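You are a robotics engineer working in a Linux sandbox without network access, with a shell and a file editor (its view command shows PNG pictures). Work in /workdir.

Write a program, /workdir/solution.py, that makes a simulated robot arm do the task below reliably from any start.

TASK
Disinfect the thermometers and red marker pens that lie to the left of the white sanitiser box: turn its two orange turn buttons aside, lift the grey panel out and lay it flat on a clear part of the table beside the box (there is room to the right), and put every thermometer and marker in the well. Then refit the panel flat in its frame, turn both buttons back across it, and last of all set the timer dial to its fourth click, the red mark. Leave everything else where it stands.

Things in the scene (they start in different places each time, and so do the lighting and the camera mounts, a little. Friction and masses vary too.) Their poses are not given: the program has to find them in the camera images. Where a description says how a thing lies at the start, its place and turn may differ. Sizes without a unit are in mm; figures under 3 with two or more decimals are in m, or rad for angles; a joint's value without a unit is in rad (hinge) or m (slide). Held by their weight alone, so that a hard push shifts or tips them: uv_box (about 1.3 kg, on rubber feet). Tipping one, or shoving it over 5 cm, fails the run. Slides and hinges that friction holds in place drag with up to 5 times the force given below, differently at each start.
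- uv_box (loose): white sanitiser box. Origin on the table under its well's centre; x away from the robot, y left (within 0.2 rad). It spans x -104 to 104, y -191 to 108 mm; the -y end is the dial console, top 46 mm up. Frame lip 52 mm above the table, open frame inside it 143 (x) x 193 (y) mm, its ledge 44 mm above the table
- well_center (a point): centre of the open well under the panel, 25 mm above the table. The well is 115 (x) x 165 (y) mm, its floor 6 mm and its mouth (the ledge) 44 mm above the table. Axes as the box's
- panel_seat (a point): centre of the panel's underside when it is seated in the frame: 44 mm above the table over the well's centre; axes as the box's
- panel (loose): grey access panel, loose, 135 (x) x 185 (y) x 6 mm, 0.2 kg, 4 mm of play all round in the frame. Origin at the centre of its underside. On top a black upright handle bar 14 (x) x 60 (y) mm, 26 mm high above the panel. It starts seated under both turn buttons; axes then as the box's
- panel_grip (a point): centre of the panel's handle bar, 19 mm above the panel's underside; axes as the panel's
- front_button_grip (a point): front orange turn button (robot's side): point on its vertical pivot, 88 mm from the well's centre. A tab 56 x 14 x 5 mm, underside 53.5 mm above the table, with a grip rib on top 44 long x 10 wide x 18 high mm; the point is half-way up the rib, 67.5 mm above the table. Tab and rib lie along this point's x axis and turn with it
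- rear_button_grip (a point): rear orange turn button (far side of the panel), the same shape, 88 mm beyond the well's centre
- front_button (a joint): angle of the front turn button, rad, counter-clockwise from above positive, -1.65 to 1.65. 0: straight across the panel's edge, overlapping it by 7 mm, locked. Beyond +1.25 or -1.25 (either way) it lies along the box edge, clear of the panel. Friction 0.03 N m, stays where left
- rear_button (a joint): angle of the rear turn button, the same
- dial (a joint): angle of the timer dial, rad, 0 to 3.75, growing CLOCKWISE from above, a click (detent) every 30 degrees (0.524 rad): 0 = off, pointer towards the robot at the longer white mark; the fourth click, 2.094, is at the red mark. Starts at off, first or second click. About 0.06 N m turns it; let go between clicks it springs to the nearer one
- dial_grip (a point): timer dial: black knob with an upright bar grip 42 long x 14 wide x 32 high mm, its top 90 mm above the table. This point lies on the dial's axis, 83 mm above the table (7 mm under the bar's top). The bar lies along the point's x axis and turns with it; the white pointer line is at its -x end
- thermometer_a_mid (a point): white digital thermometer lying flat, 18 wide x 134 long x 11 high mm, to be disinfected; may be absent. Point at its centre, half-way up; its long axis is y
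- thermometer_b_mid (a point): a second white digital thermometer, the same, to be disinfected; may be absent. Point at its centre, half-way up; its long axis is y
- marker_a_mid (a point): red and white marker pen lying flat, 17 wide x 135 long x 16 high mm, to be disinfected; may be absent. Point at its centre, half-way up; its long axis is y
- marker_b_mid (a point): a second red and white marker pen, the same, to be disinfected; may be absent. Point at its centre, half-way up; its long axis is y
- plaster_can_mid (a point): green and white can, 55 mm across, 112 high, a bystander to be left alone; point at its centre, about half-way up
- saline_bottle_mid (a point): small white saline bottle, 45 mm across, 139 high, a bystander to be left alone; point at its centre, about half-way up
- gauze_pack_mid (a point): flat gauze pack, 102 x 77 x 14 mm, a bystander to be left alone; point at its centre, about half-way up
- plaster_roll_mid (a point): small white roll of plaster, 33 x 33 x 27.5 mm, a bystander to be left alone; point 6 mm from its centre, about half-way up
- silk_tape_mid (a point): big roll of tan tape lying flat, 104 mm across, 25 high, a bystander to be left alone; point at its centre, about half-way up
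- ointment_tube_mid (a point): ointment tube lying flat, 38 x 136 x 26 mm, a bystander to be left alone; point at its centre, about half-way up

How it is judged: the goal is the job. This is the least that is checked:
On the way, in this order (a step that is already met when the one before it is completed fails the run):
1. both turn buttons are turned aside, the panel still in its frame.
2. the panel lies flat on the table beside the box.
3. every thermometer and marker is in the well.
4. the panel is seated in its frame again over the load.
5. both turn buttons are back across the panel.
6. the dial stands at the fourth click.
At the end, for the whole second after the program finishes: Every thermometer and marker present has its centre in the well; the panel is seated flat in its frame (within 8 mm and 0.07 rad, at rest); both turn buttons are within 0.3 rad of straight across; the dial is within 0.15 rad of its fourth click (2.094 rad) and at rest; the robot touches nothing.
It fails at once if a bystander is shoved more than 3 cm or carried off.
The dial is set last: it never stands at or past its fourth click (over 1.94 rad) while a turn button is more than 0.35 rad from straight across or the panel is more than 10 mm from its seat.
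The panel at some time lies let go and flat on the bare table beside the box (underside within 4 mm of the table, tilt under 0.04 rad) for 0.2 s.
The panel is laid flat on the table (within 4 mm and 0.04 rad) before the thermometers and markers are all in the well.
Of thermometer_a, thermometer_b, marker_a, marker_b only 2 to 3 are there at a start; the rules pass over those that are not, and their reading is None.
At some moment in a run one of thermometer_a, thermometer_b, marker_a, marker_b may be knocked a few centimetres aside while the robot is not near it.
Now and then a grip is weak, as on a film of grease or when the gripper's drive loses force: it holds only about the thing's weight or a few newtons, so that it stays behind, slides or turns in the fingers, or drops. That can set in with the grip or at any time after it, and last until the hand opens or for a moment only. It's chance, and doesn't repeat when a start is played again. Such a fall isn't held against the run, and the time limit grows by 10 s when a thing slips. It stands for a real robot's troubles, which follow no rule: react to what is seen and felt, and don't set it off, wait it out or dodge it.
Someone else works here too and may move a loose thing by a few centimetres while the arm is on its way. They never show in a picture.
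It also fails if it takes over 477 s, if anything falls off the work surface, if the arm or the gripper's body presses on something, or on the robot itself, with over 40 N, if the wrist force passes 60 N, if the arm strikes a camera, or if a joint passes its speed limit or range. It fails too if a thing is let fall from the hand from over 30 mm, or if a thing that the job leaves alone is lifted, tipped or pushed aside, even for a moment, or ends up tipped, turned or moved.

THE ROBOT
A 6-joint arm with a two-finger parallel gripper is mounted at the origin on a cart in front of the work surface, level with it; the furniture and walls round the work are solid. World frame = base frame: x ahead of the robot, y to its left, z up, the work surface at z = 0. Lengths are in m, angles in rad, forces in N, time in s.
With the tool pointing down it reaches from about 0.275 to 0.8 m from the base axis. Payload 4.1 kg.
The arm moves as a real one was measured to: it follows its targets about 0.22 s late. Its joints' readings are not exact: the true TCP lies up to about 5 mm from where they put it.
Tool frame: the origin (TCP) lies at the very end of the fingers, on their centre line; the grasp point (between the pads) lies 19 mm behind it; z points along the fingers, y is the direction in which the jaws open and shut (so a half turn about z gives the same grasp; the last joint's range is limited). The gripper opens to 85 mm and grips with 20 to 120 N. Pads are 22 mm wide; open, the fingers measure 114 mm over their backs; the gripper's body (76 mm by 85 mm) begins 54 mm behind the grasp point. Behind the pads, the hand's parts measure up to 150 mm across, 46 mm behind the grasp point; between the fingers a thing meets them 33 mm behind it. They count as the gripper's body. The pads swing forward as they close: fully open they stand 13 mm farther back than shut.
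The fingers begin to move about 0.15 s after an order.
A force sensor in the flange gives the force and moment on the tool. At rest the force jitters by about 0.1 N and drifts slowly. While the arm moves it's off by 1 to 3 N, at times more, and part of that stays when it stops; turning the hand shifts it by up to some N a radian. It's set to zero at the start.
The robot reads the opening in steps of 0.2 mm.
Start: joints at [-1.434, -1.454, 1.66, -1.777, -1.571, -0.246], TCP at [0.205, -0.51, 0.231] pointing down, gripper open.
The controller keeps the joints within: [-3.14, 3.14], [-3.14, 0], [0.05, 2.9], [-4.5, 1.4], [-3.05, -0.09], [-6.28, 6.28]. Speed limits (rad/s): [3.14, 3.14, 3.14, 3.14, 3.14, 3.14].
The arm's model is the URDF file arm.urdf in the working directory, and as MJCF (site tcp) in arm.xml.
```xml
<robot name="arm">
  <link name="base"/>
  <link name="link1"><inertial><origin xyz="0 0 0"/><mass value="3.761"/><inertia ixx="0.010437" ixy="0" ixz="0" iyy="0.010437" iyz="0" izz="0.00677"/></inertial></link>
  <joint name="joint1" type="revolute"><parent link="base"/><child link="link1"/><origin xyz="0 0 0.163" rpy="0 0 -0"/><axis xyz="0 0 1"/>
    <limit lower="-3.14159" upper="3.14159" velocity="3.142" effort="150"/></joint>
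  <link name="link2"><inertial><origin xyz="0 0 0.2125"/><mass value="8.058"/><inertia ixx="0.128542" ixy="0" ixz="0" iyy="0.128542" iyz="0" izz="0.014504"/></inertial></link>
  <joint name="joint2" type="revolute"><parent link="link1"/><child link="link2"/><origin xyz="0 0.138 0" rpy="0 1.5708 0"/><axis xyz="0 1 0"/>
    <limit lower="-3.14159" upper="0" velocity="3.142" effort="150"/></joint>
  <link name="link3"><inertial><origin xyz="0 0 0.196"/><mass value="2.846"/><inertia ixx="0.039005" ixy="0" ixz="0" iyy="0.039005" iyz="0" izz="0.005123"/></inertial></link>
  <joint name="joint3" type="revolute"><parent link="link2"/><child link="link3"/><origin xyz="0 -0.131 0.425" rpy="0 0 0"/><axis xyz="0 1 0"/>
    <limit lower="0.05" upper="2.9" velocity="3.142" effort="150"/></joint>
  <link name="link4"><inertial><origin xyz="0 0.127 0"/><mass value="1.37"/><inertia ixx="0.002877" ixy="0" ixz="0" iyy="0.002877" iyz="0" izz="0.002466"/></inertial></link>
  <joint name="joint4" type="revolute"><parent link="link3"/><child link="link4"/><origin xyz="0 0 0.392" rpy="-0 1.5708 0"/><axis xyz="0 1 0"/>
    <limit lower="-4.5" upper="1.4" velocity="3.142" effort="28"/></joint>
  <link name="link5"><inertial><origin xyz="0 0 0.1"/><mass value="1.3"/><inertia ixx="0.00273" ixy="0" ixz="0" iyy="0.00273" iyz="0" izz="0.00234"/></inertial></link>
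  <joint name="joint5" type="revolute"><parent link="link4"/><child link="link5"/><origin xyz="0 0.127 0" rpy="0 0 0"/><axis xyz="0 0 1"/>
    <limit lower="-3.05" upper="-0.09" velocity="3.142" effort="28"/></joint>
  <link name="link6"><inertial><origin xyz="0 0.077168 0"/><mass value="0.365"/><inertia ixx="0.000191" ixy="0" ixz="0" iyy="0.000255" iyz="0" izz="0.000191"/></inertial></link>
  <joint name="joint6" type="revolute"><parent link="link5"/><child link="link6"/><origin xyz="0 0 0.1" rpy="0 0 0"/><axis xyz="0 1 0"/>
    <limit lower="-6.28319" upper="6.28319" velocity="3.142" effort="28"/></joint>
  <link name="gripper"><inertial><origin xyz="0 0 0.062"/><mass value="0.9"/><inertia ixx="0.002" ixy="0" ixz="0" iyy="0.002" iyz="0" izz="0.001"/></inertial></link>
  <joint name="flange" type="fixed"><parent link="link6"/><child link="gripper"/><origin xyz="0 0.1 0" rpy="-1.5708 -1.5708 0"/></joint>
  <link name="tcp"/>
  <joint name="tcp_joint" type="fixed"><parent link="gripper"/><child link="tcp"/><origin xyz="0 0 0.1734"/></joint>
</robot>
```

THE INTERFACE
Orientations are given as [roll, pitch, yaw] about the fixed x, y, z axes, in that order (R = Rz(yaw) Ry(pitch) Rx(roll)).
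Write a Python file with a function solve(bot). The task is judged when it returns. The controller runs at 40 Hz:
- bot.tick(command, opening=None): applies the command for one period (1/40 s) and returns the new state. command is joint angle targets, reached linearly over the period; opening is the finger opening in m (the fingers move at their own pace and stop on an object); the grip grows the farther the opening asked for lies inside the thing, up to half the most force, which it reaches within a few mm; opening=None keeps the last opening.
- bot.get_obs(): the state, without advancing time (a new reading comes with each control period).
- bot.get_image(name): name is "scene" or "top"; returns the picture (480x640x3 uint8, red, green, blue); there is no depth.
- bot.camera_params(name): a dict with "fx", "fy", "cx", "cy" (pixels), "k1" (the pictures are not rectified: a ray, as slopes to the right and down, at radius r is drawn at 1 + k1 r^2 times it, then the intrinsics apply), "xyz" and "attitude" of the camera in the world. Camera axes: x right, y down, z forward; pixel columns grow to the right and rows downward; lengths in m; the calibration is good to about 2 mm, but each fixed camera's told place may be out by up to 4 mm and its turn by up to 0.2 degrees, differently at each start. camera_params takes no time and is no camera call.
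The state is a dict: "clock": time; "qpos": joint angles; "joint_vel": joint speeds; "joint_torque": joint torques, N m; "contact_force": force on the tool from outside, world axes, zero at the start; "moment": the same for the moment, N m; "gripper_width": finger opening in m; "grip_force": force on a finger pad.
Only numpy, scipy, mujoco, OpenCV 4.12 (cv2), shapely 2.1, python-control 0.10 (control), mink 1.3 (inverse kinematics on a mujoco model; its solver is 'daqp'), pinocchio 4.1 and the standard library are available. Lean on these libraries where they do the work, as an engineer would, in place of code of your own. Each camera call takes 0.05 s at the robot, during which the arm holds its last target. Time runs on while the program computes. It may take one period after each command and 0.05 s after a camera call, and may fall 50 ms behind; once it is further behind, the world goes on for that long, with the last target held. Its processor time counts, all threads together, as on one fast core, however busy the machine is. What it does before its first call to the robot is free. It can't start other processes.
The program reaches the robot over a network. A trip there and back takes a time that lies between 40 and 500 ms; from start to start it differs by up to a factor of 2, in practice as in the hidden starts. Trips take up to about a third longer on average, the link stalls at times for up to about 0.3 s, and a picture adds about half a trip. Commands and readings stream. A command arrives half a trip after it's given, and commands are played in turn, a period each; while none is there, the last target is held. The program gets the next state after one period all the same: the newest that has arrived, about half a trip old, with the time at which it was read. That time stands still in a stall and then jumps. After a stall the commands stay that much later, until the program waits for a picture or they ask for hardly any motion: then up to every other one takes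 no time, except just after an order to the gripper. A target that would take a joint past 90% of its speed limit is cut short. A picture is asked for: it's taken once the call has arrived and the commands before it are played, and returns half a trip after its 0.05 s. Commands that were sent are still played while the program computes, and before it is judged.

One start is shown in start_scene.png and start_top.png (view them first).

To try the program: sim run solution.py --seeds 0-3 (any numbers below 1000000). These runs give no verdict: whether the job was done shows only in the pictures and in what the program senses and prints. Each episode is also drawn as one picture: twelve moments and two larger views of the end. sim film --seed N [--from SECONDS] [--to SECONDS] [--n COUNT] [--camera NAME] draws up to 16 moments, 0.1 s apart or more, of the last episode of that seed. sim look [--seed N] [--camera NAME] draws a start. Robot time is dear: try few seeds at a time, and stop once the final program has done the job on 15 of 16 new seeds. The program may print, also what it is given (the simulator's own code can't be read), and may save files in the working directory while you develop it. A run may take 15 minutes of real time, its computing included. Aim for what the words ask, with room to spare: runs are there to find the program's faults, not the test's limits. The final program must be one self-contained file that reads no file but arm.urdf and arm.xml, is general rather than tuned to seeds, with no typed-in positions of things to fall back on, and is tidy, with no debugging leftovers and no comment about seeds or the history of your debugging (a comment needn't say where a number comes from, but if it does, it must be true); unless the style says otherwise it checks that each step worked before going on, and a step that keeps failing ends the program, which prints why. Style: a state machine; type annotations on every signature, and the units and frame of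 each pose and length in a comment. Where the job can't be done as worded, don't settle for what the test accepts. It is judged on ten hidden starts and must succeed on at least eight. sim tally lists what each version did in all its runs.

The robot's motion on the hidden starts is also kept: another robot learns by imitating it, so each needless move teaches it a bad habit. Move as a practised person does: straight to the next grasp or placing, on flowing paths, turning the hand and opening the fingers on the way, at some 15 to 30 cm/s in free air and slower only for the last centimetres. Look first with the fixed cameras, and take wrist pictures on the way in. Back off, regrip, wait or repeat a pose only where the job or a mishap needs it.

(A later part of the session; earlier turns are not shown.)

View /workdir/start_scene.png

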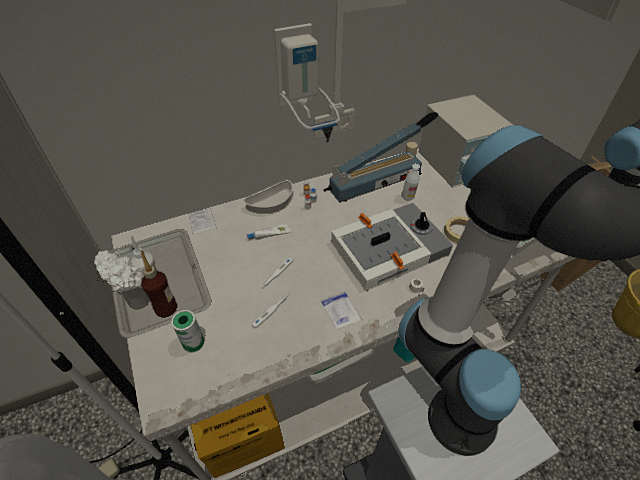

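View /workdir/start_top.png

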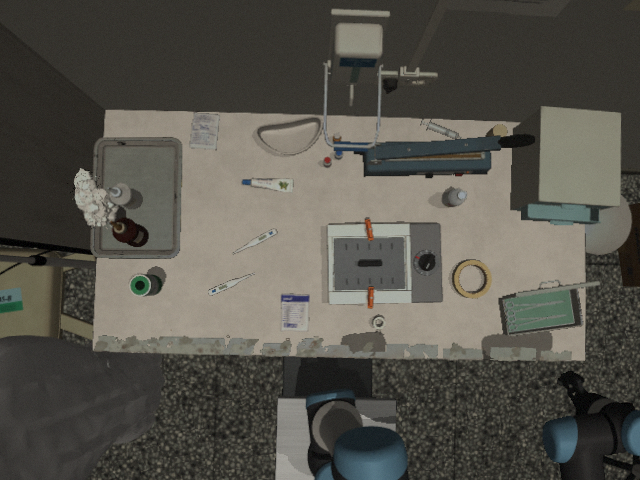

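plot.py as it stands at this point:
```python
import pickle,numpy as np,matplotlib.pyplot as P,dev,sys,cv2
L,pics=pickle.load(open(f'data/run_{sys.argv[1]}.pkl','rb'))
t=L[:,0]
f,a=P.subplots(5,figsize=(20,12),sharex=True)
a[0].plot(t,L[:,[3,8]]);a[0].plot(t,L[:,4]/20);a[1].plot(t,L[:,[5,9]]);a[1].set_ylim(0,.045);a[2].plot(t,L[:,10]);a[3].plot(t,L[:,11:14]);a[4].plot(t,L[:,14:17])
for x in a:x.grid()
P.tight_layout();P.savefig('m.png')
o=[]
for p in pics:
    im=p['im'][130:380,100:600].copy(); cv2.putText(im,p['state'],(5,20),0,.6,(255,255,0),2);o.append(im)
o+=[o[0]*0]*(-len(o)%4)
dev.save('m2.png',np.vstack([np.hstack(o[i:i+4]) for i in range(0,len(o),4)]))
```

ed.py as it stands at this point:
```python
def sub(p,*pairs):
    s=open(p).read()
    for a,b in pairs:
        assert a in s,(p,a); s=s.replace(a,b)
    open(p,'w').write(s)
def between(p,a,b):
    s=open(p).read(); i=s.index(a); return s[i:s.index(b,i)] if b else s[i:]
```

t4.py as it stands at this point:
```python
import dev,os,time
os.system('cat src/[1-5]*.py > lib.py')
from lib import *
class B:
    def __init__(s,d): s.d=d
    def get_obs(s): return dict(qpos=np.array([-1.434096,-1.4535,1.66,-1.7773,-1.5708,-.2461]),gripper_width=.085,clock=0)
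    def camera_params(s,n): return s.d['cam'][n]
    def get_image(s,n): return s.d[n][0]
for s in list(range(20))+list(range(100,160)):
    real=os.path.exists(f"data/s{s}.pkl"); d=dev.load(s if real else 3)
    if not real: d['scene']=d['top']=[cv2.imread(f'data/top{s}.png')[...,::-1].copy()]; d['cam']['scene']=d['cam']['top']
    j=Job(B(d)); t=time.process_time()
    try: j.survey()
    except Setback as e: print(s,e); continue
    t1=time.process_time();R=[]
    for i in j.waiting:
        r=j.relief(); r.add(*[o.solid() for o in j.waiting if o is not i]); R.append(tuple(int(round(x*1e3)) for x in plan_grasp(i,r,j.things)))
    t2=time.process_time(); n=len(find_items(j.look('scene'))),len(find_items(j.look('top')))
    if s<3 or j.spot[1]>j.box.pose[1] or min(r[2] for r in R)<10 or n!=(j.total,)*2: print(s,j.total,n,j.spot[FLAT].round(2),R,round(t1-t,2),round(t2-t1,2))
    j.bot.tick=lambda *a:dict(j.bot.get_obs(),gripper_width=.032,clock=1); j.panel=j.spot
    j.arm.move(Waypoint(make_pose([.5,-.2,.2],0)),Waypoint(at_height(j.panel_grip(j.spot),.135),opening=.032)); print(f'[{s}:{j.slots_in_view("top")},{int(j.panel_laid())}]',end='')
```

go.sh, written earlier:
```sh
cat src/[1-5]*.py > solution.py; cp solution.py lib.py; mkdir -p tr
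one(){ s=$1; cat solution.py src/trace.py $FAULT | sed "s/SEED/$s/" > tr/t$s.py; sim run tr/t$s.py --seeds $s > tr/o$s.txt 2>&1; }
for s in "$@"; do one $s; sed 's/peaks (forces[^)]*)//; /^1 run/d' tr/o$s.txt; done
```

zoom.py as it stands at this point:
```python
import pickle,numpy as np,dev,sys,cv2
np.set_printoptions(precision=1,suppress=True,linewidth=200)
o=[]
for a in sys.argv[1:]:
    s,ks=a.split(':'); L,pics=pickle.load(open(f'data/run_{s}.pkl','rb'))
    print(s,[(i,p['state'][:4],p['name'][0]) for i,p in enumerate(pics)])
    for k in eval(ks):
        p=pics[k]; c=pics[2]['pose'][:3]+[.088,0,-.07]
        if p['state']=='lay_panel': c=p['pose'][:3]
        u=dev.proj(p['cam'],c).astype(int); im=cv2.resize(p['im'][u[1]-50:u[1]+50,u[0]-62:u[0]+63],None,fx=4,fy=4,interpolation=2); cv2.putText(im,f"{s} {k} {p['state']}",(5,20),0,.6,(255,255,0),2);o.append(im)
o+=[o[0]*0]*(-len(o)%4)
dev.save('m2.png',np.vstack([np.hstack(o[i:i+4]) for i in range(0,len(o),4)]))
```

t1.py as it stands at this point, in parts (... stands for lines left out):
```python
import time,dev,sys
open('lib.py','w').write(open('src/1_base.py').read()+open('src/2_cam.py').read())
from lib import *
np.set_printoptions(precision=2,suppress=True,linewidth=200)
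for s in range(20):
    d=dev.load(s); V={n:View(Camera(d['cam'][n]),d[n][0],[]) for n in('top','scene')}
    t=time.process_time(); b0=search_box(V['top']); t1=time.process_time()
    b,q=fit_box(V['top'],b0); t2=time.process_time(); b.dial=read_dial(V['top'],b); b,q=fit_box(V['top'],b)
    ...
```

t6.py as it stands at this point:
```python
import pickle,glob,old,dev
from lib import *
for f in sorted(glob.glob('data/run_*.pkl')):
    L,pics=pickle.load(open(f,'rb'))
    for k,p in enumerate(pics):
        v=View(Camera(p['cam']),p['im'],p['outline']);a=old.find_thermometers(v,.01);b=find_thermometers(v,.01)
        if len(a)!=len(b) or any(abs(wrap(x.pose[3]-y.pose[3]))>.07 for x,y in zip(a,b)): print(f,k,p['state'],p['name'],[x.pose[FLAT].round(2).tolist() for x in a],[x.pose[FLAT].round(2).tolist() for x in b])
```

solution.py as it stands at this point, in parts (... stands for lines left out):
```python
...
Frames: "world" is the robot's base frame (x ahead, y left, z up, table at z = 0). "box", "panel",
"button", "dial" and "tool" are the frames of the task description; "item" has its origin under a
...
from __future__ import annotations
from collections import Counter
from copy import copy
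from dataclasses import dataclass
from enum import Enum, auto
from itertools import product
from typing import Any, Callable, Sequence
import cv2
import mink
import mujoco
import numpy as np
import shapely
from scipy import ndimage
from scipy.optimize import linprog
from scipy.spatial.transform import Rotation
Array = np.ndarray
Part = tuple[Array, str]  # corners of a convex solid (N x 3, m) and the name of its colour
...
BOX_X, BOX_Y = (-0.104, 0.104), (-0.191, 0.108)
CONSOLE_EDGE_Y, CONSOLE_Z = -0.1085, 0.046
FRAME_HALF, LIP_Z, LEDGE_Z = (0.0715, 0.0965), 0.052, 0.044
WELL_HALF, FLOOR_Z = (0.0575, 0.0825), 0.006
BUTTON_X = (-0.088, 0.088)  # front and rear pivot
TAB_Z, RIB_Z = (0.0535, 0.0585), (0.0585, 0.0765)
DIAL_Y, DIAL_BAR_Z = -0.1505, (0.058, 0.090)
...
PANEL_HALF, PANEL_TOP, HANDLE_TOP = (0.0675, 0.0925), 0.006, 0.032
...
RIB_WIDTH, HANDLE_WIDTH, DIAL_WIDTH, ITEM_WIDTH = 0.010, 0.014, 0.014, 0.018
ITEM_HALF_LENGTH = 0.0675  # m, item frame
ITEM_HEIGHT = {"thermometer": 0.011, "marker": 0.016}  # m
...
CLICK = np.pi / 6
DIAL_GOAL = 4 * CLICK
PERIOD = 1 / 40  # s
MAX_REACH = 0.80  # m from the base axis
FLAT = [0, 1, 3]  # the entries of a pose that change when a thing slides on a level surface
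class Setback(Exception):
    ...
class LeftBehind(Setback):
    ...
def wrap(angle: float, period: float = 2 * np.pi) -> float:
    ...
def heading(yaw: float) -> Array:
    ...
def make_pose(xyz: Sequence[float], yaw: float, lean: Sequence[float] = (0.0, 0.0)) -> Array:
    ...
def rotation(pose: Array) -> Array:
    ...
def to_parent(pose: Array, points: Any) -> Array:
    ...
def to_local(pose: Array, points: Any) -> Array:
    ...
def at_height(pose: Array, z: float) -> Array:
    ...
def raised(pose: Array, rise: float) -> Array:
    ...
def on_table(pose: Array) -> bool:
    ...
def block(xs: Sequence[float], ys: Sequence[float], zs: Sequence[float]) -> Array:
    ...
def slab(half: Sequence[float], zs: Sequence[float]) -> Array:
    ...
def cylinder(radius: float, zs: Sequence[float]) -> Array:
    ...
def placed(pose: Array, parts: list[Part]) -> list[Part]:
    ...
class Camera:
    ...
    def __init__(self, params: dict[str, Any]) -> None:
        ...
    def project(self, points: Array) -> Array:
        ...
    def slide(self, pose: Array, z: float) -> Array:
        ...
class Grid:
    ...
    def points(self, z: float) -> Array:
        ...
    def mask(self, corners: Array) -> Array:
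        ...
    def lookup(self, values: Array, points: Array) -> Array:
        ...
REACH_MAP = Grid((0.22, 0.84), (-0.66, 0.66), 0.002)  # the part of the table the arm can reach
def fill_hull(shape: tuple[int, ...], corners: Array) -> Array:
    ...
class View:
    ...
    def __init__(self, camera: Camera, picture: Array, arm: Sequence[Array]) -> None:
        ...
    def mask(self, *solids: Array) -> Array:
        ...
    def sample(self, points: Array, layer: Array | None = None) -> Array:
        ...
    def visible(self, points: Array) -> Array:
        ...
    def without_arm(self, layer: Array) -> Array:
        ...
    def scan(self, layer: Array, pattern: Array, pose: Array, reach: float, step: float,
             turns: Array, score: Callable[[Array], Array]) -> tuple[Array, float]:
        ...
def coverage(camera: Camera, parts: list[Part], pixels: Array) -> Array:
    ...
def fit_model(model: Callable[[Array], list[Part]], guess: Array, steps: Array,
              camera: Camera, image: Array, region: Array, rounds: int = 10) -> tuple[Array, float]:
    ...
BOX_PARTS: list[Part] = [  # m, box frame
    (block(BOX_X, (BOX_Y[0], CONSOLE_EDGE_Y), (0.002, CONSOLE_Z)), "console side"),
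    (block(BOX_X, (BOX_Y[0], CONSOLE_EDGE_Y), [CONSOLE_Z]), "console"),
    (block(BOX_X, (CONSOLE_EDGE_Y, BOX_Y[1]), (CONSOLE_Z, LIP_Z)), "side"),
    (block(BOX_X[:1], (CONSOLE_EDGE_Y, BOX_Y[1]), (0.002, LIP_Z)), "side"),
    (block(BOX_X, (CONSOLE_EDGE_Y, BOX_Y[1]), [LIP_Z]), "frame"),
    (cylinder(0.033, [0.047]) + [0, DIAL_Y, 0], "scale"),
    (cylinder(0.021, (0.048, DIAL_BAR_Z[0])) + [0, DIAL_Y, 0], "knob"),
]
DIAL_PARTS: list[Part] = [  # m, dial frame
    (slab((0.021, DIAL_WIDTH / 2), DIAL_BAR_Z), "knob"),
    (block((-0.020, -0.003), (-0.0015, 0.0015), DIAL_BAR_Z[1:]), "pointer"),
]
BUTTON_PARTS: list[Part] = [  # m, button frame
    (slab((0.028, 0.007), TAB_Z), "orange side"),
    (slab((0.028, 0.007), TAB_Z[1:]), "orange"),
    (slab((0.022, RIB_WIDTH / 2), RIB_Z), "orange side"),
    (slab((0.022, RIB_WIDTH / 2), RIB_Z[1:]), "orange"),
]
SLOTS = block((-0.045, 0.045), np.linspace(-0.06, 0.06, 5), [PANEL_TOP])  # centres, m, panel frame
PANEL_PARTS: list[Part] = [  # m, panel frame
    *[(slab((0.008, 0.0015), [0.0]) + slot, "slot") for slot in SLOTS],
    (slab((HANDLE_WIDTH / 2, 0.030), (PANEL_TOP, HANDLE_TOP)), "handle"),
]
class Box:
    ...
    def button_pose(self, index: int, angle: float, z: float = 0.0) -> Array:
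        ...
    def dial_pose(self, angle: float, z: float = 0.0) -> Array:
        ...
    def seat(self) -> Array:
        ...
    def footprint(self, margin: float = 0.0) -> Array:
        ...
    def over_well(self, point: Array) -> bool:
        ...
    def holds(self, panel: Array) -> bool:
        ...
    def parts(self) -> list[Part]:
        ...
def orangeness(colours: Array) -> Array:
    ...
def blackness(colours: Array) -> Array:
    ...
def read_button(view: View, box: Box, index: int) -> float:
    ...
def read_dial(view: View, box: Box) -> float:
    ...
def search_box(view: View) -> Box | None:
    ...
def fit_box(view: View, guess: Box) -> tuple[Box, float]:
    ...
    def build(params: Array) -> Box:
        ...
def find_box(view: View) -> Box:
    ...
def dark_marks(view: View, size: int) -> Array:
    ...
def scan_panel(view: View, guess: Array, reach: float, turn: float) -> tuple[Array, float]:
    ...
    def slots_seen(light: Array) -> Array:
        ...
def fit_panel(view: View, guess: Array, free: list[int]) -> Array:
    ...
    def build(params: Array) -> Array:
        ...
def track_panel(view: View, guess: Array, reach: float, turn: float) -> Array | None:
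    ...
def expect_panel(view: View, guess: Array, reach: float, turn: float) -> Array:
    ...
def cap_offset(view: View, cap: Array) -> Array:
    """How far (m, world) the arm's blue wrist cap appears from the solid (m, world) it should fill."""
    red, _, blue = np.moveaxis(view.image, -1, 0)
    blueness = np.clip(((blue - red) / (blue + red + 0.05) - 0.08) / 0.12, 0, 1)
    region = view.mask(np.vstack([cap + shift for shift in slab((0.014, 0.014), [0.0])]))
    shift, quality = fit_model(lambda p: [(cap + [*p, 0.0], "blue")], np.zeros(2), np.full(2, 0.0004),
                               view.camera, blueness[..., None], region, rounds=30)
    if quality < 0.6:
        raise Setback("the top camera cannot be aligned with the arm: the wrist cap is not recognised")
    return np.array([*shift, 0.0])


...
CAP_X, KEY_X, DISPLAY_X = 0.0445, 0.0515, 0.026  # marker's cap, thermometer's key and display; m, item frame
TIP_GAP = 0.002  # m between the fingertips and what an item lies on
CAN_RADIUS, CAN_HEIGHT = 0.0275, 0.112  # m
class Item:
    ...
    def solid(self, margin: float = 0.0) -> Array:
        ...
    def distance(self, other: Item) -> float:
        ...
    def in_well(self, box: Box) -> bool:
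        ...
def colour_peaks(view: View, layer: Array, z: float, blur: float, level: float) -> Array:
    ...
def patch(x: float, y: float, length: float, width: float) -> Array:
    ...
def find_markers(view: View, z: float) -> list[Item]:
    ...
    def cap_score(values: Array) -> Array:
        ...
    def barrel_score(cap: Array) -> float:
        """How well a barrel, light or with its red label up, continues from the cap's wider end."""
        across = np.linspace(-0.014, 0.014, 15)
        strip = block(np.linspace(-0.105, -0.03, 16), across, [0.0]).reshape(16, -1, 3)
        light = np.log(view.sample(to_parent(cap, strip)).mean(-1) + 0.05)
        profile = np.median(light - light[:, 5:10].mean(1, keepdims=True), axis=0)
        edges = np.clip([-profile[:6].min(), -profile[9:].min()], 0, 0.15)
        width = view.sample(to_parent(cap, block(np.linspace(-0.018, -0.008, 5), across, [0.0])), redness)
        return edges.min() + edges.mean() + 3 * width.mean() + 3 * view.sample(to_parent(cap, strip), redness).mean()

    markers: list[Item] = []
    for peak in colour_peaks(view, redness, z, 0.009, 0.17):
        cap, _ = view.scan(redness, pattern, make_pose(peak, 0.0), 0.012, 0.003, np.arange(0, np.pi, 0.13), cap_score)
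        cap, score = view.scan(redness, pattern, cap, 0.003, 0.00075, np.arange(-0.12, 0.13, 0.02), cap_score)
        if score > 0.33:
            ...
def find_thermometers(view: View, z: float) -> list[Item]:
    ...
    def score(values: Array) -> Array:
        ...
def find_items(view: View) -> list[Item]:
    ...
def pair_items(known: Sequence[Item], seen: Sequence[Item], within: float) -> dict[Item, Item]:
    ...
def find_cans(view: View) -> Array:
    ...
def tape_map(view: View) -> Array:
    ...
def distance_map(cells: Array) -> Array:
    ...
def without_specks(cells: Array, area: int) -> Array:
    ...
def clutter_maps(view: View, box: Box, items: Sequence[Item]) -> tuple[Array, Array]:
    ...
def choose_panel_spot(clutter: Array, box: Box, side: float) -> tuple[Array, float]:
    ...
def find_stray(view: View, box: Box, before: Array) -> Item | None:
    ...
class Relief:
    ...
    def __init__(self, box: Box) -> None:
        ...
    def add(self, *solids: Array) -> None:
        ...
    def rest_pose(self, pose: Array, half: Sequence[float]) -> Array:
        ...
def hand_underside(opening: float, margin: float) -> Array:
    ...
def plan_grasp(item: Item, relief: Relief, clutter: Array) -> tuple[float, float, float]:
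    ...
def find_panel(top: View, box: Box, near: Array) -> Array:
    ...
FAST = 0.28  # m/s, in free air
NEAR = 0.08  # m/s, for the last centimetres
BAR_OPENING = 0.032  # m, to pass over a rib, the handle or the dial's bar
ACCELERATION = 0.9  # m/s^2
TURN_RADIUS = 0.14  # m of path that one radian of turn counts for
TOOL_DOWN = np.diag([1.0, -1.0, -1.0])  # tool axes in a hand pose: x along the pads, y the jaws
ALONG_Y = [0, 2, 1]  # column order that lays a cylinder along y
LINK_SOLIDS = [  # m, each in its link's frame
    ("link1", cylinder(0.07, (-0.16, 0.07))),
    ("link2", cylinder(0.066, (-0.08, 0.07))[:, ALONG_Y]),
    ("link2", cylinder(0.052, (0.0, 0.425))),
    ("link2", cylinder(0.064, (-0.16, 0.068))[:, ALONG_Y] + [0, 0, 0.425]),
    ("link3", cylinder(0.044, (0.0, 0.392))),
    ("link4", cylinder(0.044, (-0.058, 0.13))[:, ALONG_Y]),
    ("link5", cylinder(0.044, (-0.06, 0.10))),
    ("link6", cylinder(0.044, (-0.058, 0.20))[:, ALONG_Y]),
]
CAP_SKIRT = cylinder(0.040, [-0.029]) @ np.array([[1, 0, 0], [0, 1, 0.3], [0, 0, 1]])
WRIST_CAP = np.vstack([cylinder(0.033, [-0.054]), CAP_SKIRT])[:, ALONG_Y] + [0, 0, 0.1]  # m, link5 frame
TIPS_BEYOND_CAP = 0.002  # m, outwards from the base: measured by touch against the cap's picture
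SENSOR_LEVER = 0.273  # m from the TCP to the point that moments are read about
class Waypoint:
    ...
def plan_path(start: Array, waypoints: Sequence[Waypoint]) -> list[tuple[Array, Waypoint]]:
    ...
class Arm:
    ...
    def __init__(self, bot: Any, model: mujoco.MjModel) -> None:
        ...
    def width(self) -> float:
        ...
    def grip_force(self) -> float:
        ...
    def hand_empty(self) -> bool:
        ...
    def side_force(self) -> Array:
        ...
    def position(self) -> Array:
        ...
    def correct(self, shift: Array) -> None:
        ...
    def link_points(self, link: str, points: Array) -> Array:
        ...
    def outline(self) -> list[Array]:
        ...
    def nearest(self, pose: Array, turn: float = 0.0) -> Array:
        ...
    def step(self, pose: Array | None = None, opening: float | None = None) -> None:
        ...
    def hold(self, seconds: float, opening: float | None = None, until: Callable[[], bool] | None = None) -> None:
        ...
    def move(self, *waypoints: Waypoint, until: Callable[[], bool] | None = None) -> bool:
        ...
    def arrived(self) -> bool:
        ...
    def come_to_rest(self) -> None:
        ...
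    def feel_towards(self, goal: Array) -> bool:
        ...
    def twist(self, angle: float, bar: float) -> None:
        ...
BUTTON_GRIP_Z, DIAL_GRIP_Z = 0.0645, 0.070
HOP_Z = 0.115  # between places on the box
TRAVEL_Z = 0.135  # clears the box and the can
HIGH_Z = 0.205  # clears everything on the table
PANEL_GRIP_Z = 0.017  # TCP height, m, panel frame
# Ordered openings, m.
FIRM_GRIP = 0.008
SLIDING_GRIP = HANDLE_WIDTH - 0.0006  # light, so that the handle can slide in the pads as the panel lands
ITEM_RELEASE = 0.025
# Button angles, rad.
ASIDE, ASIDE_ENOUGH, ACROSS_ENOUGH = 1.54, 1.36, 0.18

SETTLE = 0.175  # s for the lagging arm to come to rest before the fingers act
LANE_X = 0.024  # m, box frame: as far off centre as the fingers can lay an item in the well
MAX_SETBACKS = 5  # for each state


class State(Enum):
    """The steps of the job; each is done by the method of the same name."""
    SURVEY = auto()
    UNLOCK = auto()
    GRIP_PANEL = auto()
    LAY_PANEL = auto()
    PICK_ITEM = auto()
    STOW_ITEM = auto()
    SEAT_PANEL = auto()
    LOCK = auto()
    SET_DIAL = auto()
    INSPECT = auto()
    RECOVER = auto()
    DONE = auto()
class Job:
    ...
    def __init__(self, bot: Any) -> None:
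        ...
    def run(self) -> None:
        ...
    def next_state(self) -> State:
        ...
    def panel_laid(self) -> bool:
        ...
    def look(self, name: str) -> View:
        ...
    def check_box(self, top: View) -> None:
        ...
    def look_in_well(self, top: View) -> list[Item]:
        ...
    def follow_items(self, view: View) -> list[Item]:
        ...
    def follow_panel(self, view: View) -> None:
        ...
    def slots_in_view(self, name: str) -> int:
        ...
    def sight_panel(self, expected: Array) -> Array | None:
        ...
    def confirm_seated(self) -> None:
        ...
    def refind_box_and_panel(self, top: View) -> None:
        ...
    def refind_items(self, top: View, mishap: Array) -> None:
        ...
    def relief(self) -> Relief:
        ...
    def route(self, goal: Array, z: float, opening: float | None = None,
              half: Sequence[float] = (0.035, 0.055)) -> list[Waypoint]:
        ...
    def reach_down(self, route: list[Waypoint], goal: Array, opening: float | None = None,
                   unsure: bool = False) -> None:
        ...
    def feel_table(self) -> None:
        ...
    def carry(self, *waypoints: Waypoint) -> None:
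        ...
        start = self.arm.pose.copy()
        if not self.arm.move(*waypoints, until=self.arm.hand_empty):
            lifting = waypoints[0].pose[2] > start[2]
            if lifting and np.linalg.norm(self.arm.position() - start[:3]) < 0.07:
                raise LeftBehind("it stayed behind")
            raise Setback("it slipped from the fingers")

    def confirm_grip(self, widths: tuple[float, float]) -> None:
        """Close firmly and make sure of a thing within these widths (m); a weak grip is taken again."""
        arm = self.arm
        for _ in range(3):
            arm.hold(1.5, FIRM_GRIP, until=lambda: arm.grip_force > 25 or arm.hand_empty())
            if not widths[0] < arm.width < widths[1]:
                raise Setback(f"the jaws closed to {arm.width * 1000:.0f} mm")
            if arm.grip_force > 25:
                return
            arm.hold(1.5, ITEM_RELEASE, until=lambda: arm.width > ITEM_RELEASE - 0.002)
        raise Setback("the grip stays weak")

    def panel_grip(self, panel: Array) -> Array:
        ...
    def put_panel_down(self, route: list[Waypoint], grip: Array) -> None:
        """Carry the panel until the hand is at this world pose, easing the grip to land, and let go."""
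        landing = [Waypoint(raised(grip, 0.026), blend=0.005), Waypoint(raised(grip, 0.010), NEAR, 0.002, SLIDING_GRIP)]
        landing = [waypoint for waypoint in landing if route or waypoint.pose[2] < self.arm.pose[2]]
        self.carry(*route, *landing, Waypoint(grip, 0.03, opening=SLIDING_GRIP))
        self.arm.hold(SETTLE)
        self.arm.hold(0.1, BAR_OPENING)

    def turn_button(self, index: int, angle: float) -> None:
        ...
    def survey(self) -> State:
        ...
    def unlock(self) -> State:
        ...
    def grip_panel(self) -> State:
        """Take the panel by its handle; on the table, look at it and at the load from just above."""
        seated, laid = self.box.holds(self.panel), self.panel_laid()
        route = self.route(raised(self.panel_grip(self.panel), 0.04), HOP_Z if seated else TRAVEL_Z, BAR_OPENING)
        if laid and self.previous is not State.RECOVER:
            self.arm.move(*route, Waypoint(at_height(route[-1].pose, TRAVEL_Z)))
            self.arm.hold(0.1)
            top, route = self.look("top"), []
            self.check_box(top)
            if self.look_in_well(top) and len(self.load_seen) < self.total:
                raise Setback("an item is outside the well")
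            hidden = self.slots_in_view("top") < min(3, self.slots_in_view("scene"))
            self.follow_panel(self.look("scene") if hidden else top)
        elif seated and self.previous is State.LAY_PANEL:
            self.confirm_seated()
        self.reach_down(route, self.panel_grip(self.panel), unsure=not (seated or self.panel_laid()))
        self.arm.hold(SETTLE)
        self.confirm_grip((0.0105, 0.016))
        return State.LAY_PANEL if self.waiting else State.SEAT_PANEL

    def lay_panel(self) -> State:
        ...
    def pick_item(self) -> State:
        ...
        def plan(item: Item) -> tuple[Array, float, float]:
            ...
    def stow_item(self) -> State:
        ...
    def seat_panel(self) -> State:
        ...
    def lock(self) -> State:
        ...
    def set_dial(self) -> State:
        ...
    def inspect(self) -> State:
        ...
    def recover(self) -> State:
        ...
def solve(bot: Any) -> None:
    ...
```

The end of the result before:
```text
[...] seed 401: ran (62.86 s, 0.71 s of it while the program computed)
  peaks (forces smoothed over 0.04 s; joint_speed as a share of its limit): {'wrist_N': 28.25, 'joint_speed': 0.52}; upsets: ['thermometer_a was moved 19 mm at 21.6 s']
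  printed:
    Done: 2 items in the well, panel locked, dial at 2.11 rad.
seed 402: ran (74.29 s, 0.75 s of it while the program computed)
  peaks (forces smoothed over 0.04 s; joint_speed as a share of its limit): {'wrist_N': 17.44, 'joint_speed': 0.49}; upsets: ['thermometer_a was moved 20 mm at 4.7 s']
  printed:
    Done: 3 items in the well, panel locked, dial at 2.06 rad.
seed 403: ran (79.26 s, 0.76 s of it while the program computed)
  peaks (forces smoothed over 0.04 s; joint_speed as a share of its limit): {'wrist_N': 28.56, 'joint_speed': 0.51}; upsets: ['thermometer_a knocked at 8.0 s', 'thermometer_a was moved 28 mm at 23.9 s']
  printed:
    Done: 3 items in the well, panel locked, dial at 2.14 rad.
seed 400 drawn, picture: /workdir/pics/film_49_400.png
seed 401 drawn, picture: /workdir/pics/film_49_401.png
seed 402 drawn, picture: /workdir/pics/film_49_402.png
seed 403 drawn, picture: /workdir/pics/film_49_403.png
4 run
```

```bash
cd /workdir; sim run solution.py --seeds 404-407 | sed 's/peaks (forces[^)]*)//'
```

```text
seed 404: ran (69.35 s, 0.79 s of it while the program computed)
  : {'wrist_N': 13.58, 'joint_speed': 0.5}; upsets: ['thermometer_a was moved 27 mm at 26.0 s', 'thermometer_a knocked at 66.7 s']
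  printed:
    Done: 2 items in the well, panel locked, dial at 2.09 rad.
seed 405: ran (76.15 s, 0.68 s of it while the program computed)
  : {'wrist_N': 27.2, 'joint_speed': 0.46}; upsets: ['marker_b knocked at 73.9 s']
  printed:
    Done: 3 items in the well, panel locked, dial at 2.13 rad.
seed 406: ran (76.12 s, 0.82 s of it while the program computed)
  : {'wrist_N': 21.91, 'joint_speed': 0.52}; upsets: ['marker_b knocked at 23.9 s']
  printed:
    STOW_ITEM: it stayed behind; looking again.
    Done: 2 items in the well, panel locked, dial at 2.12 rad.
seed 407: ran (71.08 s, 0.78 s of it while the program computed)
  : {'wrist_N': 17.73, 'joint_speed': 0.62}; upsets: ['marker_a knocked at 45.9 s']
  printed:
    Done: 2 items in the well, panel locked, dial at 2.13 rad.
seed 404 drawn, picture: /workdir/pics/film_53_404.png
seed 405 drawn, picture: /workdir/pics/film_53_405.png
seed 406 drawn, picture: /workdir/pics/film_53_406.png
seed 407 drawn, picture: /workdir/pics/film_53_407.png
4 run
```

```bash
cd /workdir; sim run solution.py --seeds 408-411 | sed 's/peaks (forces[^)]*)//'
```

```text
seed 408: ran (66.87 s, 0.62 s of it while the program computed)
  : {'wrist_N': 20.04, 'joint_speed': 0.48}; upsets: ['thermometer_a was moved 26 mm at 22.5 s', 'thermometer_a knocked at 40.1 s']
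  printed:
    Done: 2 items in the well, panel locked, dial at 2.08 rad.
seed 409: ran (73.93 s, 0.82 s of it while the program computed)
  : {'wrist_N': 27.32, 'joint_speed': 0.53}
  printed:
    Done: 3 items in the well, panel locked, dial at 2.13 rad.
seed 410: ran (76.9 s, 0.93 s of it while the program computed)
  : {'wrist_N': 31.51, 'joint_speed': 0.48}; upsets: ['thermometer_a knocked at 74.3 s']
  printed:
    PICK_ITEM: the marker is not where it was; looking again.
    SEAT_PANEL: it stayed behind; looking again.
    Done: 2 items in the well, panel locked, dial at 2.10 rad.
seed 411: ran (78.88 s, 0.66 s of it while the program computed)
  : {'wrist_N': 18.97, 'joint_speed': 0.49}; upsets: ['thermometer_b knocked at 15.3 s']
  printed:
    Done: 3 items in the well, panel locked, dial at 2.09 rad.
seed 408 drawn, picture: /workdir/pics/film_57_408.png
seed 409 drawn, picture: /workdir/pics/film_57_409.png
seed 410 drawn, picture: /workdir/pics/film_57_410.png
seed 411 drawn, picture: /workdir/pics/film_57_411.png
4 run
```

```bash
cd /workdir; sim run solution.py --seeds 412-415 | sed 's/peaks (forces[^)]*)//'; sim film --seed 410 --from 20 --to 42 --n 12 --camera scene
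```

```text
seed 412: ran (72.5 s, 0.68 s of it while the program computed)
  : {'wrist_N': 30.24, 'joint_speed': 0.55}; upsets: ['marker_a knocked at 14.6 s']
  printed:
    Done: 3 items in the well, panel locked, dial at 2.09 rad.
seed 413: ran (80.02 s, 0.79 s of it while the program computed)
  : {'wrist_N': 18.18, 'joint_speed': 0.63}; upsets: ['thermometer_a was moved 29 mm at 17.0 s']
  printed:
    Done: 3 items in the well, panel locked, dial at 2.12 rad.
seed 414: ran (22.82 s, 1.15 s of it while the program computed)
  : {'wrist_N': 1.32, 'joint_speed': 0.25}
  printed:
    UNLOCK: the top camera cannot be aligned with the arm: the wrist cap is not recognised; looking again.
    UNLOCK: the top camera cannot be aligned with the arm: the wrist cap is not recognised; looking again.
    UNLOCK: the top camera cannot be aligned with the arm: the wrist cap is not recognised; looking again.
    UNLOCK: the top camera cannot be aligned with the arm: the wrist cap is not recognised; looking again.
    Giving up, UNLOCK keeps failing: the top camera cannot be aligned with the arm: the wrist cap is not recognised.
seed 415: ran (68.93 s, 0.86 s of it while the program computed)
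  : {'wrist_N': 42.24, 'joint_speed': 0.61}; upsets: ['thermometer_b knocked at 34.7 s']
  printed:
    Done: 2 items in the well, panel locked, dial at 2.07 rad.
seed 412 drawn, picture: /workdir/pics/film_61_412.png
seed 413 drawn, picture: /workdir/pics/film_61_413.png
seed 414 drawn, picture: /workdir/pics/film_61_414.png
seed 415 drawn, picture: /workdir/pics/film_61_415.png
4 run
picture: /workdir/pics/part_1_410.png
```

```bash
cd /workdir; cp solution.py v1.py; FAULT=src/stop.py bash go.sh 414 410 | grep -E "seed|survey|looking"; bash go.sh 415; python3 plot.py 415; python3 - <<'E'
import pickle,dev
src=open('lib.py').read().replace("        if score > 0.33:","        print('  cap',cap[FLAT],round(score,2),barrel_score(cap),barrel_score(cap+make_pose([0,0,0],np.pi)))\n        if score > 0.33:")
open('lib2.py','w').write(src)
from lib2 import *
np.set_printoptions(precision=2,suppress=True,linewidth=220)
o=[]
for s in (414,410):
    L,pics=pickle.load(open(f'data/run_{s}.pkl','rb')); p=pics[-1]; v=View(Camera(p['cam']),p['im'],p['outline'])
    r,g,b=v.image.transpose(2,0,1)
    if s==410: print(p['pose']);find_markers(v,.009); l=np.clip((r-g-2*np.maximum(g-b,0))/(r+.08),0,.6)/.6; c=p['pose'][:3]*[1,1,0]
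    else: l=np.clip((b-r)/(b+r+.05)/.4,0,1); c=p['cap'].mean(0)
    u=dev.proj(p['cam'],c).astype(int)
    o.append(np.hstack([cv2.resize(im[u[1]-50:u[1]+50,u[0]-50:u[0]+50],None,fx=6,fy=6,interpolation=0) for im in (p['im'],np.dstack([l*255]*3).astype('u1'))]))
dev.save('m2.png',np.vstack(o))
E
```

View /workdir/m2.png

View /workdir/m.png

```text
seed 414: ran (6.57 s, 0.52 s of it while the program computed)
      0.0 survey     F  0.0 err [0. 0. 0.] box [574.9 -78.4   5.9] b [ -1.5 -13.6] d 1.03 pan [-0.   0.8 44. ] [0.1 0.  0. ] m[ 629.4  198.9    0.  1800. ] t[ 496.   257.8    0.  5910. ]
    UNLOCK: the top camera cannot be aligned with the arm: the wrist cap is not recognised; looking again.
seed 414 drawn, picture: /workdir/pics/film_62_414.png
seed 410: ran (26.7 s, 0.64 s of it while the program computed)
      0.0 survey     F  0.0 err [0. 0. 0.] box [564.3  60.1 -20.4] b [ 10.  -13.4] d 0.54 pan [-0.1  0.1 44. ] [-1.9  0.   0. ] m[ 494.6  329.     0.  2780. ] t[ 454.6  230.8    0.  6210. ]
    PICK_ITEM: the marker is not where it was; looking again.
seed 410 drawn, picture: /workdir/pics/film_63_410.png
seed 415: ran (69.27 s, 1.35 s of it while the program computed)
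  : {'wrist_N': 44.02, 'joint_speed': 0.61}; upsets: ['thermometer_b knocked at 35.0 s']
  printed:
      0.0 survey     F  0.0 err [0. 0. 0.] box [600.1 147.9  24.6] b [-5.  11.9] d 0.79 pan [ 0.1  0.3 44. ] [2.2 0.  0. ] t[ 468.5  311.     0.  3540. ] t[ 481.1  432.2    0.  1950. ]
       cap [4.2 1.7 0. ]
      0.0 unlock     F  9.1 err [5.3 1.8 0. ] 
     10.4 unlock     F  4.4 err [5.  2.2 0. ] 
     15.2 grip_panel F  6.3 err [5.  2.2 0. ] 
     18.3 lay_panel  F 10.1 err [5.  2.2 0. ] [0. 0. 0.]
     20.7 pick_item  F 15.1 err [5.  2.2 2.2] w 15.2 g 59 well []
     30.3 stow_item  F  3.4 err [5.  2.2 2.2] 
     33.1 pick_item  F 18.6 err [5.  2.2 2.2] w 15.9 g 42 well [array([14.8, 10.1])]
     38.0 stow_item  F 12.3 err [5.  2.2 2.2] 
     40.8 grip_panel F 33.2 err [5.  2.2 2.2] [ 1.1 -2.5 15.8]
       sight [-0.5  2.5  0. ]
       sight [ 1.1 -0.5  0. ]
     45.3 seat_panel F 44.8 err [5.  2.2 2.2] [ 1.1 -0.6 44. ]
     49.7 lock       F  3.3 err [5.1 2.3 2.2] 
     54.7 lock       F  8.4 err [4.4 1.5 2.2] 
     59.6 set_dial   F 13.2 err [5.6 1.9 2.2] 
     65.6 inspect    F  7.2 err [5.6 1.9 2.2] box [600.  147.9  24.6] b [-4.6  2.7] d 2.07 pan [-0.1  0.1 44. ] [0.9 0.  0. ] 
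    Done: 2 items in the well, panel locked, dial at 2.07 rad.
seed 415 drawn, picture: /workdir/pics/film_64_415.png
[ 0.51  0.33  0.09 -0.36  0.    0.  ]
  cap [0.45 0.34 2.75] 0.31 0.6513086 0.53544456
  cap [0.67 0.58 2.92] 0.07 0.54558396 0.6457899
```

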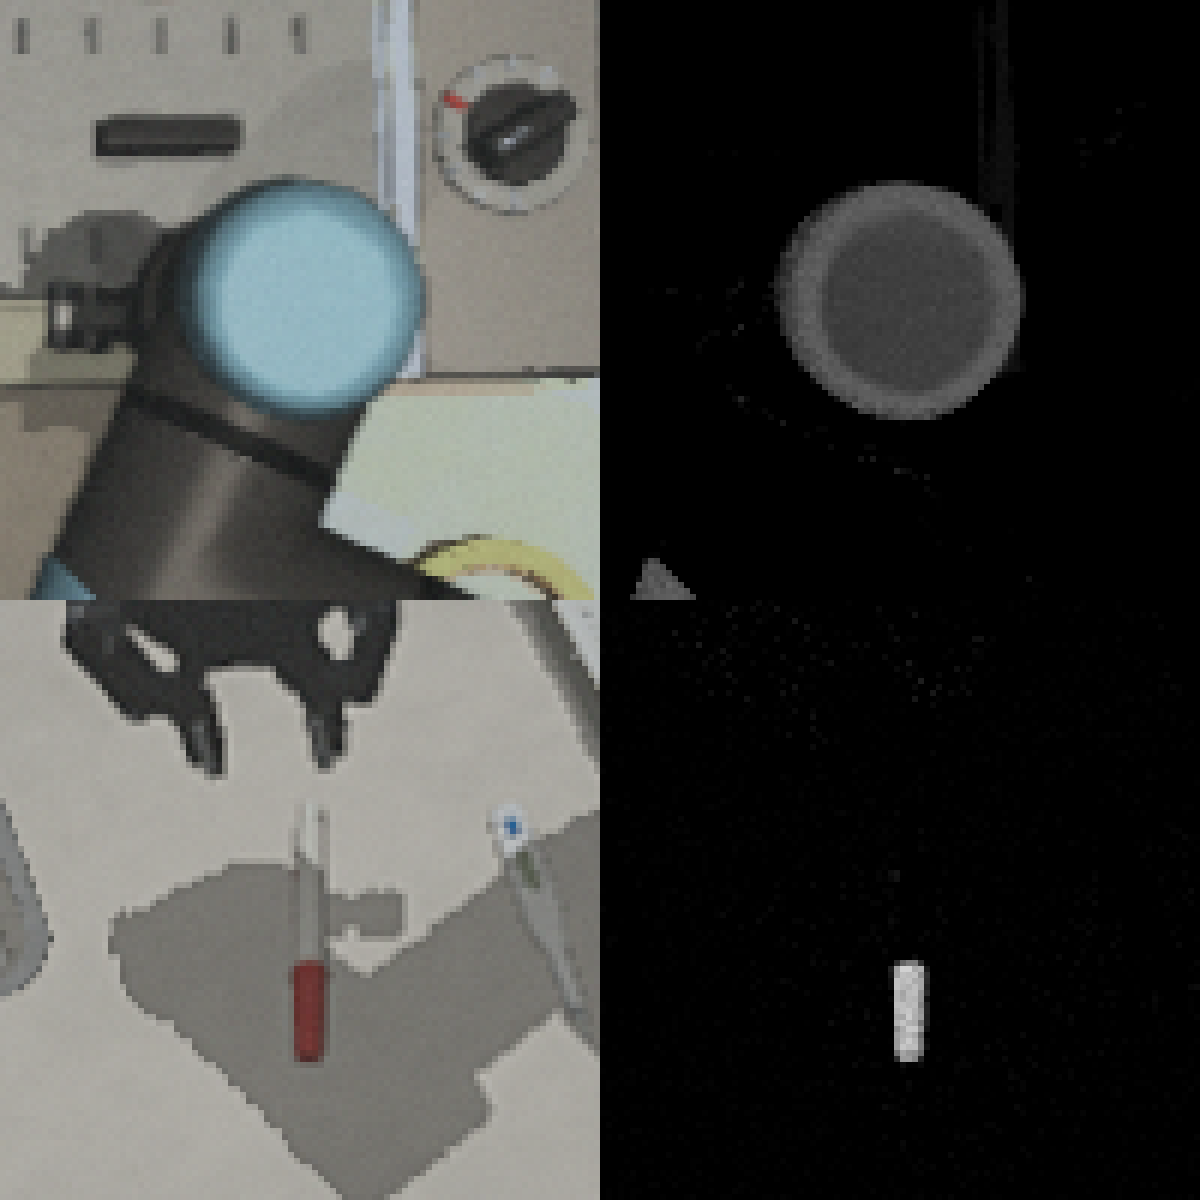

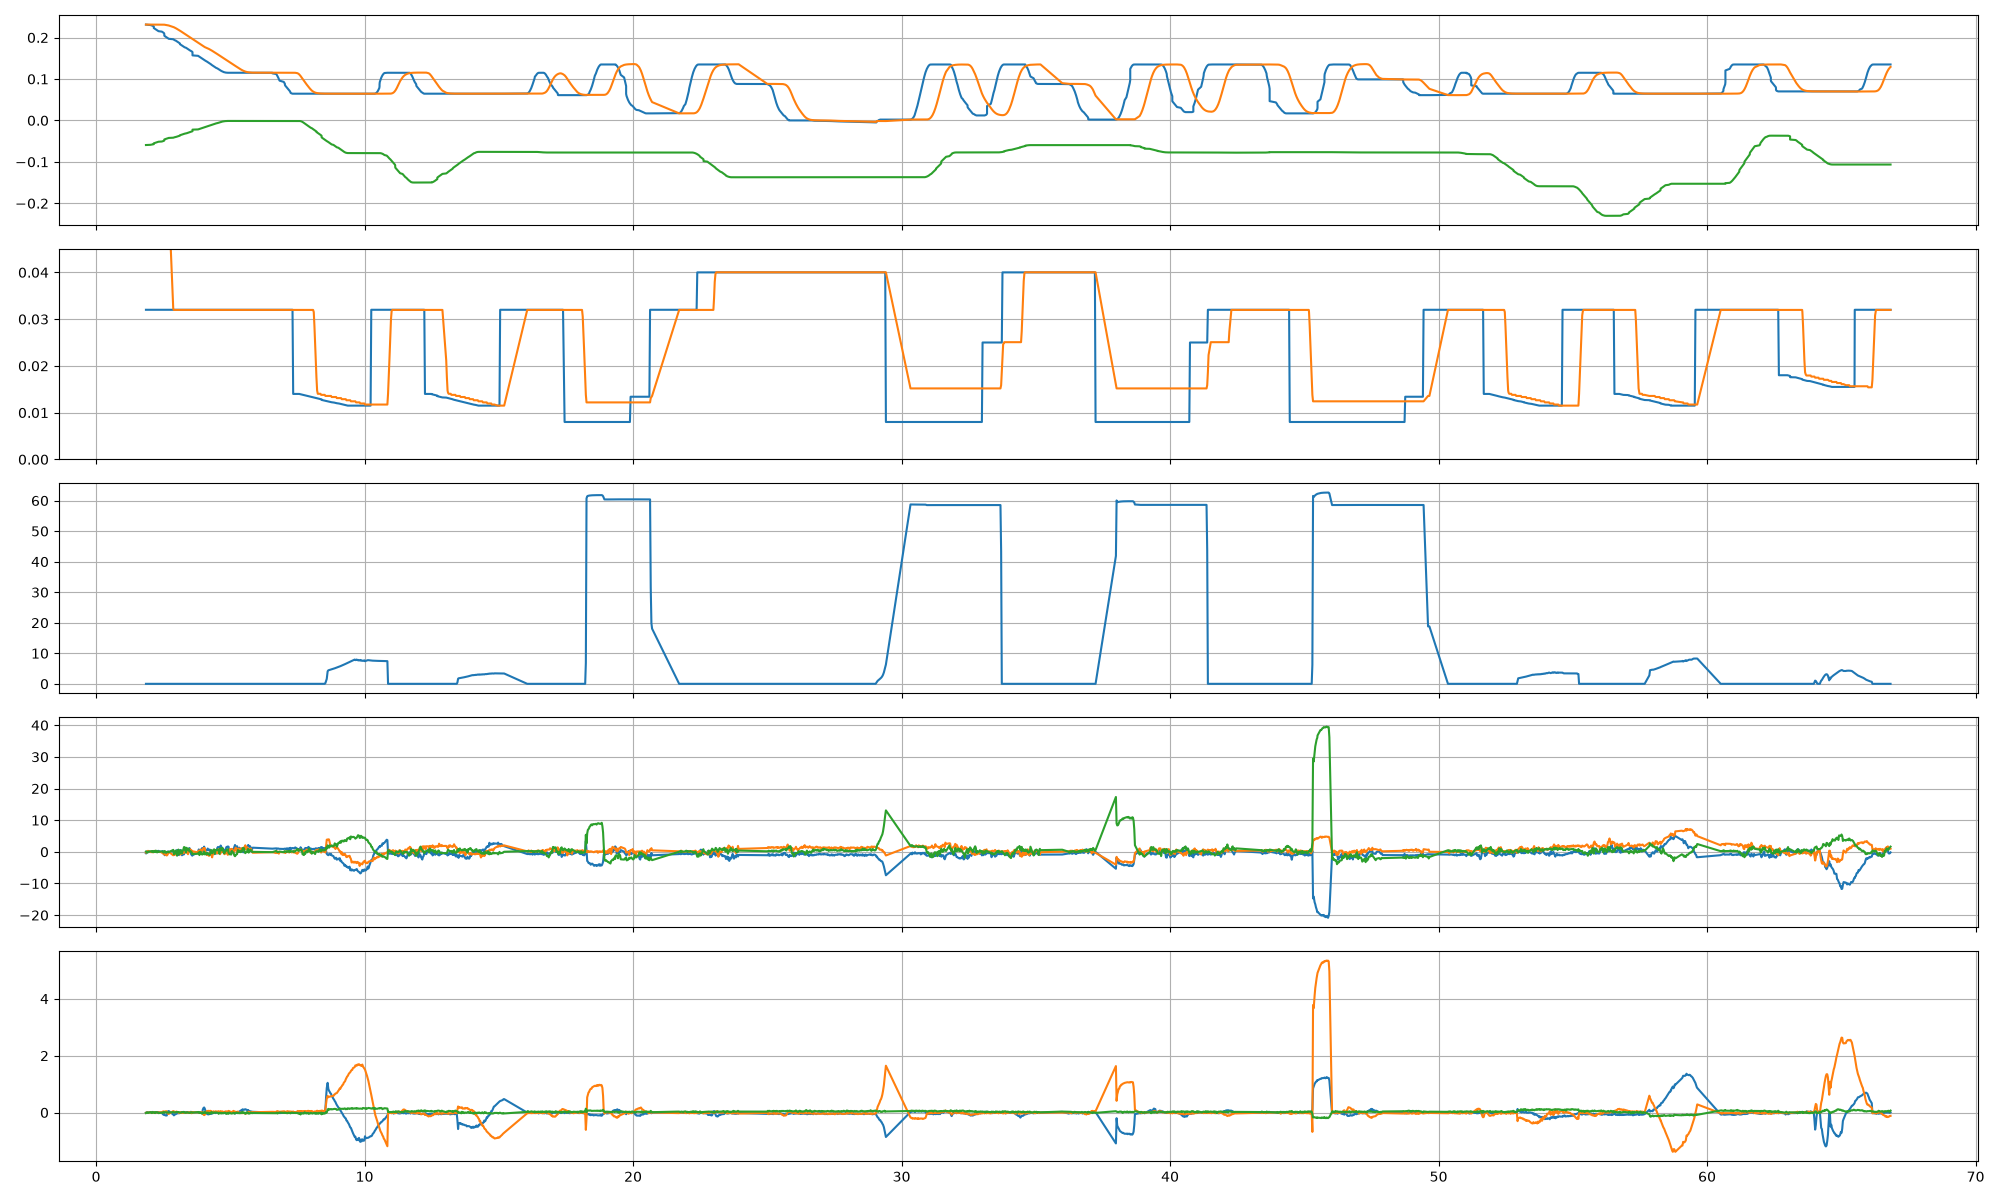

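```bash
cd /workdir; python3 - <<'E'
from ed import *
sub('src/2_cam.py',('''    blueness = np.clip(((blue - red) / (blue + red + 0.05) - 0.08) / 0.12, 0, 1)
''','''    tint = (blue - red) / (blue + red + 0.05)
    cap_tint = max(float(np.median(tint[view.mask(cap)])), 0.03)  # bright light makes it pale
    blueness = np.clip((tint / cap_tint - 0.33) / 0.45, 0, 1)
'''))
sub('src/3_items.py',('if score > 0.33:','if score > max(0.25, 0.54 * view.sample(to_parent(cap, pattern[1]), redness).mean()):'))
p='src/5_job.py'
sub(p,('''        self.arm.hold(SETTLE)
        self.confirm_grip''','''        self.close_jaws()
        self.confirm_grip'''),('''        arm.hold(SETTLE)
        arm.step(opening=FIRM_GRIP)
''','''        self.close_jaws()
'''),('''    def confirm_grip''','''    def close_jaws(self) -> None:
        """Close in two stages: clamping while the lagging arm still sinks would press the thing down."""
        self.arm.hold(0.35, LOOSE)
        self.arm.step(opening=FIRM_GRIP)

    def confirm_grip'''),('ITEM_RELEASE = 0.025','LOOSE = 0.025  # just clear of an item or the handle'),('ITEM_RELEASE','LOOSE'),
('Close firmly and make sure of a thing within these widths (m); a weak grip','Make sure of a firm grip on a thing within these widths (m); a weak grip'),('before the fingers act','before the fingers let go'))
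E
cat src/[1-5]*.py > solution.py; cp solution.py lib.py; python3 -m pyflakes solution.py; awk 'length>120' solution.py
cat > t6.py <<'E'
import pickle,glob,v1,dev
from lib import *
for f in sorted(glob.glob('data/run_*.pkl')):
    L,pics=pickle.load(open(f,'rb'))
    for k,p in enumerate(pics):
        v=View(Camera(p['cam']),p['im'],p['outline']);a=v1.find_markers(v,.009);b=find_markers(v,.009)
        if k==2:
            try:o=(v1.cap_offset(v,p['cap'])*1e3).round(1)
            except Exception:o=None
            print(f,o,(cap_offset(v,p['cap'])*1e3).round(1))
        if len(a)!=len(b): print('  ',k,p['state'],p['name'],len(a),[x.pose[FLAT].round(2).tolist() for x in b])
E
python3 t6.py; OMP_NUM_THREADS=1 python3 t4.py | sed 's/\[[0-9]*:[0-9],1\]//g' | cut -c1-40; sim run solution.py --seeds 414-415 | sed 's/peaks (forces[^)]*)//'
```

```text
data/run_0.pkl [3.3 0.9 0. ] [3.3 0.9 0. ]
data/run_13.pkl [1.5 1.5 0. ] [1.5 1.5 0. ]
   6 pick_item top 0 [[0.61, 0.33, 4.22]]
   1 survey scene 2 [[0.46, 0.26, 3.46], [0.53, 0.32, 5.68], [0.8, -0.36, 2.15]]
data/run_2.pkl [ 2.1 -1.3  0. ] [ 2.1 -1.3  0. ]
data/run_200.pkl [-2.  -2.1  0. ] [-2. -2.  0.]
data/run_201.pkl [0.8 2.6 0. ] [0.8 2.6 0. ]
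data/run_202.pkl [ 2.6 -0.3  0. ] [ 2.6 -0.3  0. ]
data/run_203.pkl [0.5 4.6 0. ] [0.5 4.6 0. ]
data/run_301.pkl [-1.4 -4.4  0. ] [-1.4 -4.4  0. ]
data/run_302.pkl [ 5.3 -0.7  0. ] [ 5.5 -0.6  0. ]
   1 survey scene 1 [[0.5, 0.37, 5.7], [0.76, -0.3, 5.28]]
data/run_303.pkl [4.9 0.5 0. ] [4.9 0.4 0. ]
data/run_4.pkl [-3.   1.8  0. ] [-2.9  1.8  0. ]
data/run_410.pkl [-0.1  6.3  0. ] [-0.   6.3  0. ]
   5 pick_item scene 0 [[0.49, 0.33, 2.75]]
   1 survey scene 1 [[0.63, 0.19, 1.77], [0.75, -0.4, 4.62], [0.8, -0.37, 2.15]]
data/run_414.pkl None [3.2 0.  0. ]
data/run_415.pkl [2.3 1.2 0. ] [2.3 1.1 0. ]
   1 survey scene 1 [[0.54, 0.59, 4.96], [0.53, 0.35, 0.41]]
data/run_5.pkl [-0.3  1.1  0. ] [-0.3  1.2  0. ]
0 3 (3, 3) [ 0.56 -0.37 -0.2 ] [(2, 40, 
1 3 (3, 3) [ 0.57 -0.25  0.07] [(2, 40, 
2 3 (3, 3) [ 0.55 -0.42  0.05] [(2, 40, 
3 3 (3, 3) [ 0.58 -0.36  0.45] [(2, 28, 
5 3 (4, 3) [ 0.56 -0.37 -0.61] [(17, 34,
11 3 (4, 3) [ 0.53 -0.4   0.86] [(2, 40,
111 2 (3, 2) [ 0.34 -0.28  0.07] [(8, 40
112 2 (2, 2) [ 0.54 -0.28 -0.19] [(2, 40
115 3 (3, 3) [0.68 0.1  0.86] [(2, 40, 1
132 2 (2, 2) [ 0.57 -0.35  0.74] [(8, 34
141 3 (3, 3) [ 0.52 -0.34 -0.15] [(2, 40
145 3 (3, 3) [ 0.55 -0.33 -0.05] [(7, 28
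146 3 (3, 3) [ 0.43  0.31 -1.11] [(2, 40
150 3 (3, 3) [ 0.55 -0.23 -0.02] [(2, 40
seed 414: ran (65.42 s, 0.74 s of it while the program computed)
  : {'wrist_N': 13.28, 'joint_speed': 0.53}; upsets: ['thermometer_a knocked at 40.6 s']
  printed:
    Done: 2 items in the well, panel locked, dial at 2.11 rad.
seed 415: ran (79.18 s, 1.67 s of it while the program computed)
  : {'wrist_N': 24.79, 'joint_speed': 0.61}; upsets: ['thermometer_b knocked at 35.1 s']
  printed:
    STOW_ITEM: it slipped from the fingers; looking again.
    Done: 2 items in the well, panel locked, dial at 2.07 rad.
seed 414 drawn, picture: /workdir/pics/film_66_414.png
seed 415 drawn, picture: /workdir/pics/film_66_415.png
2 run
```

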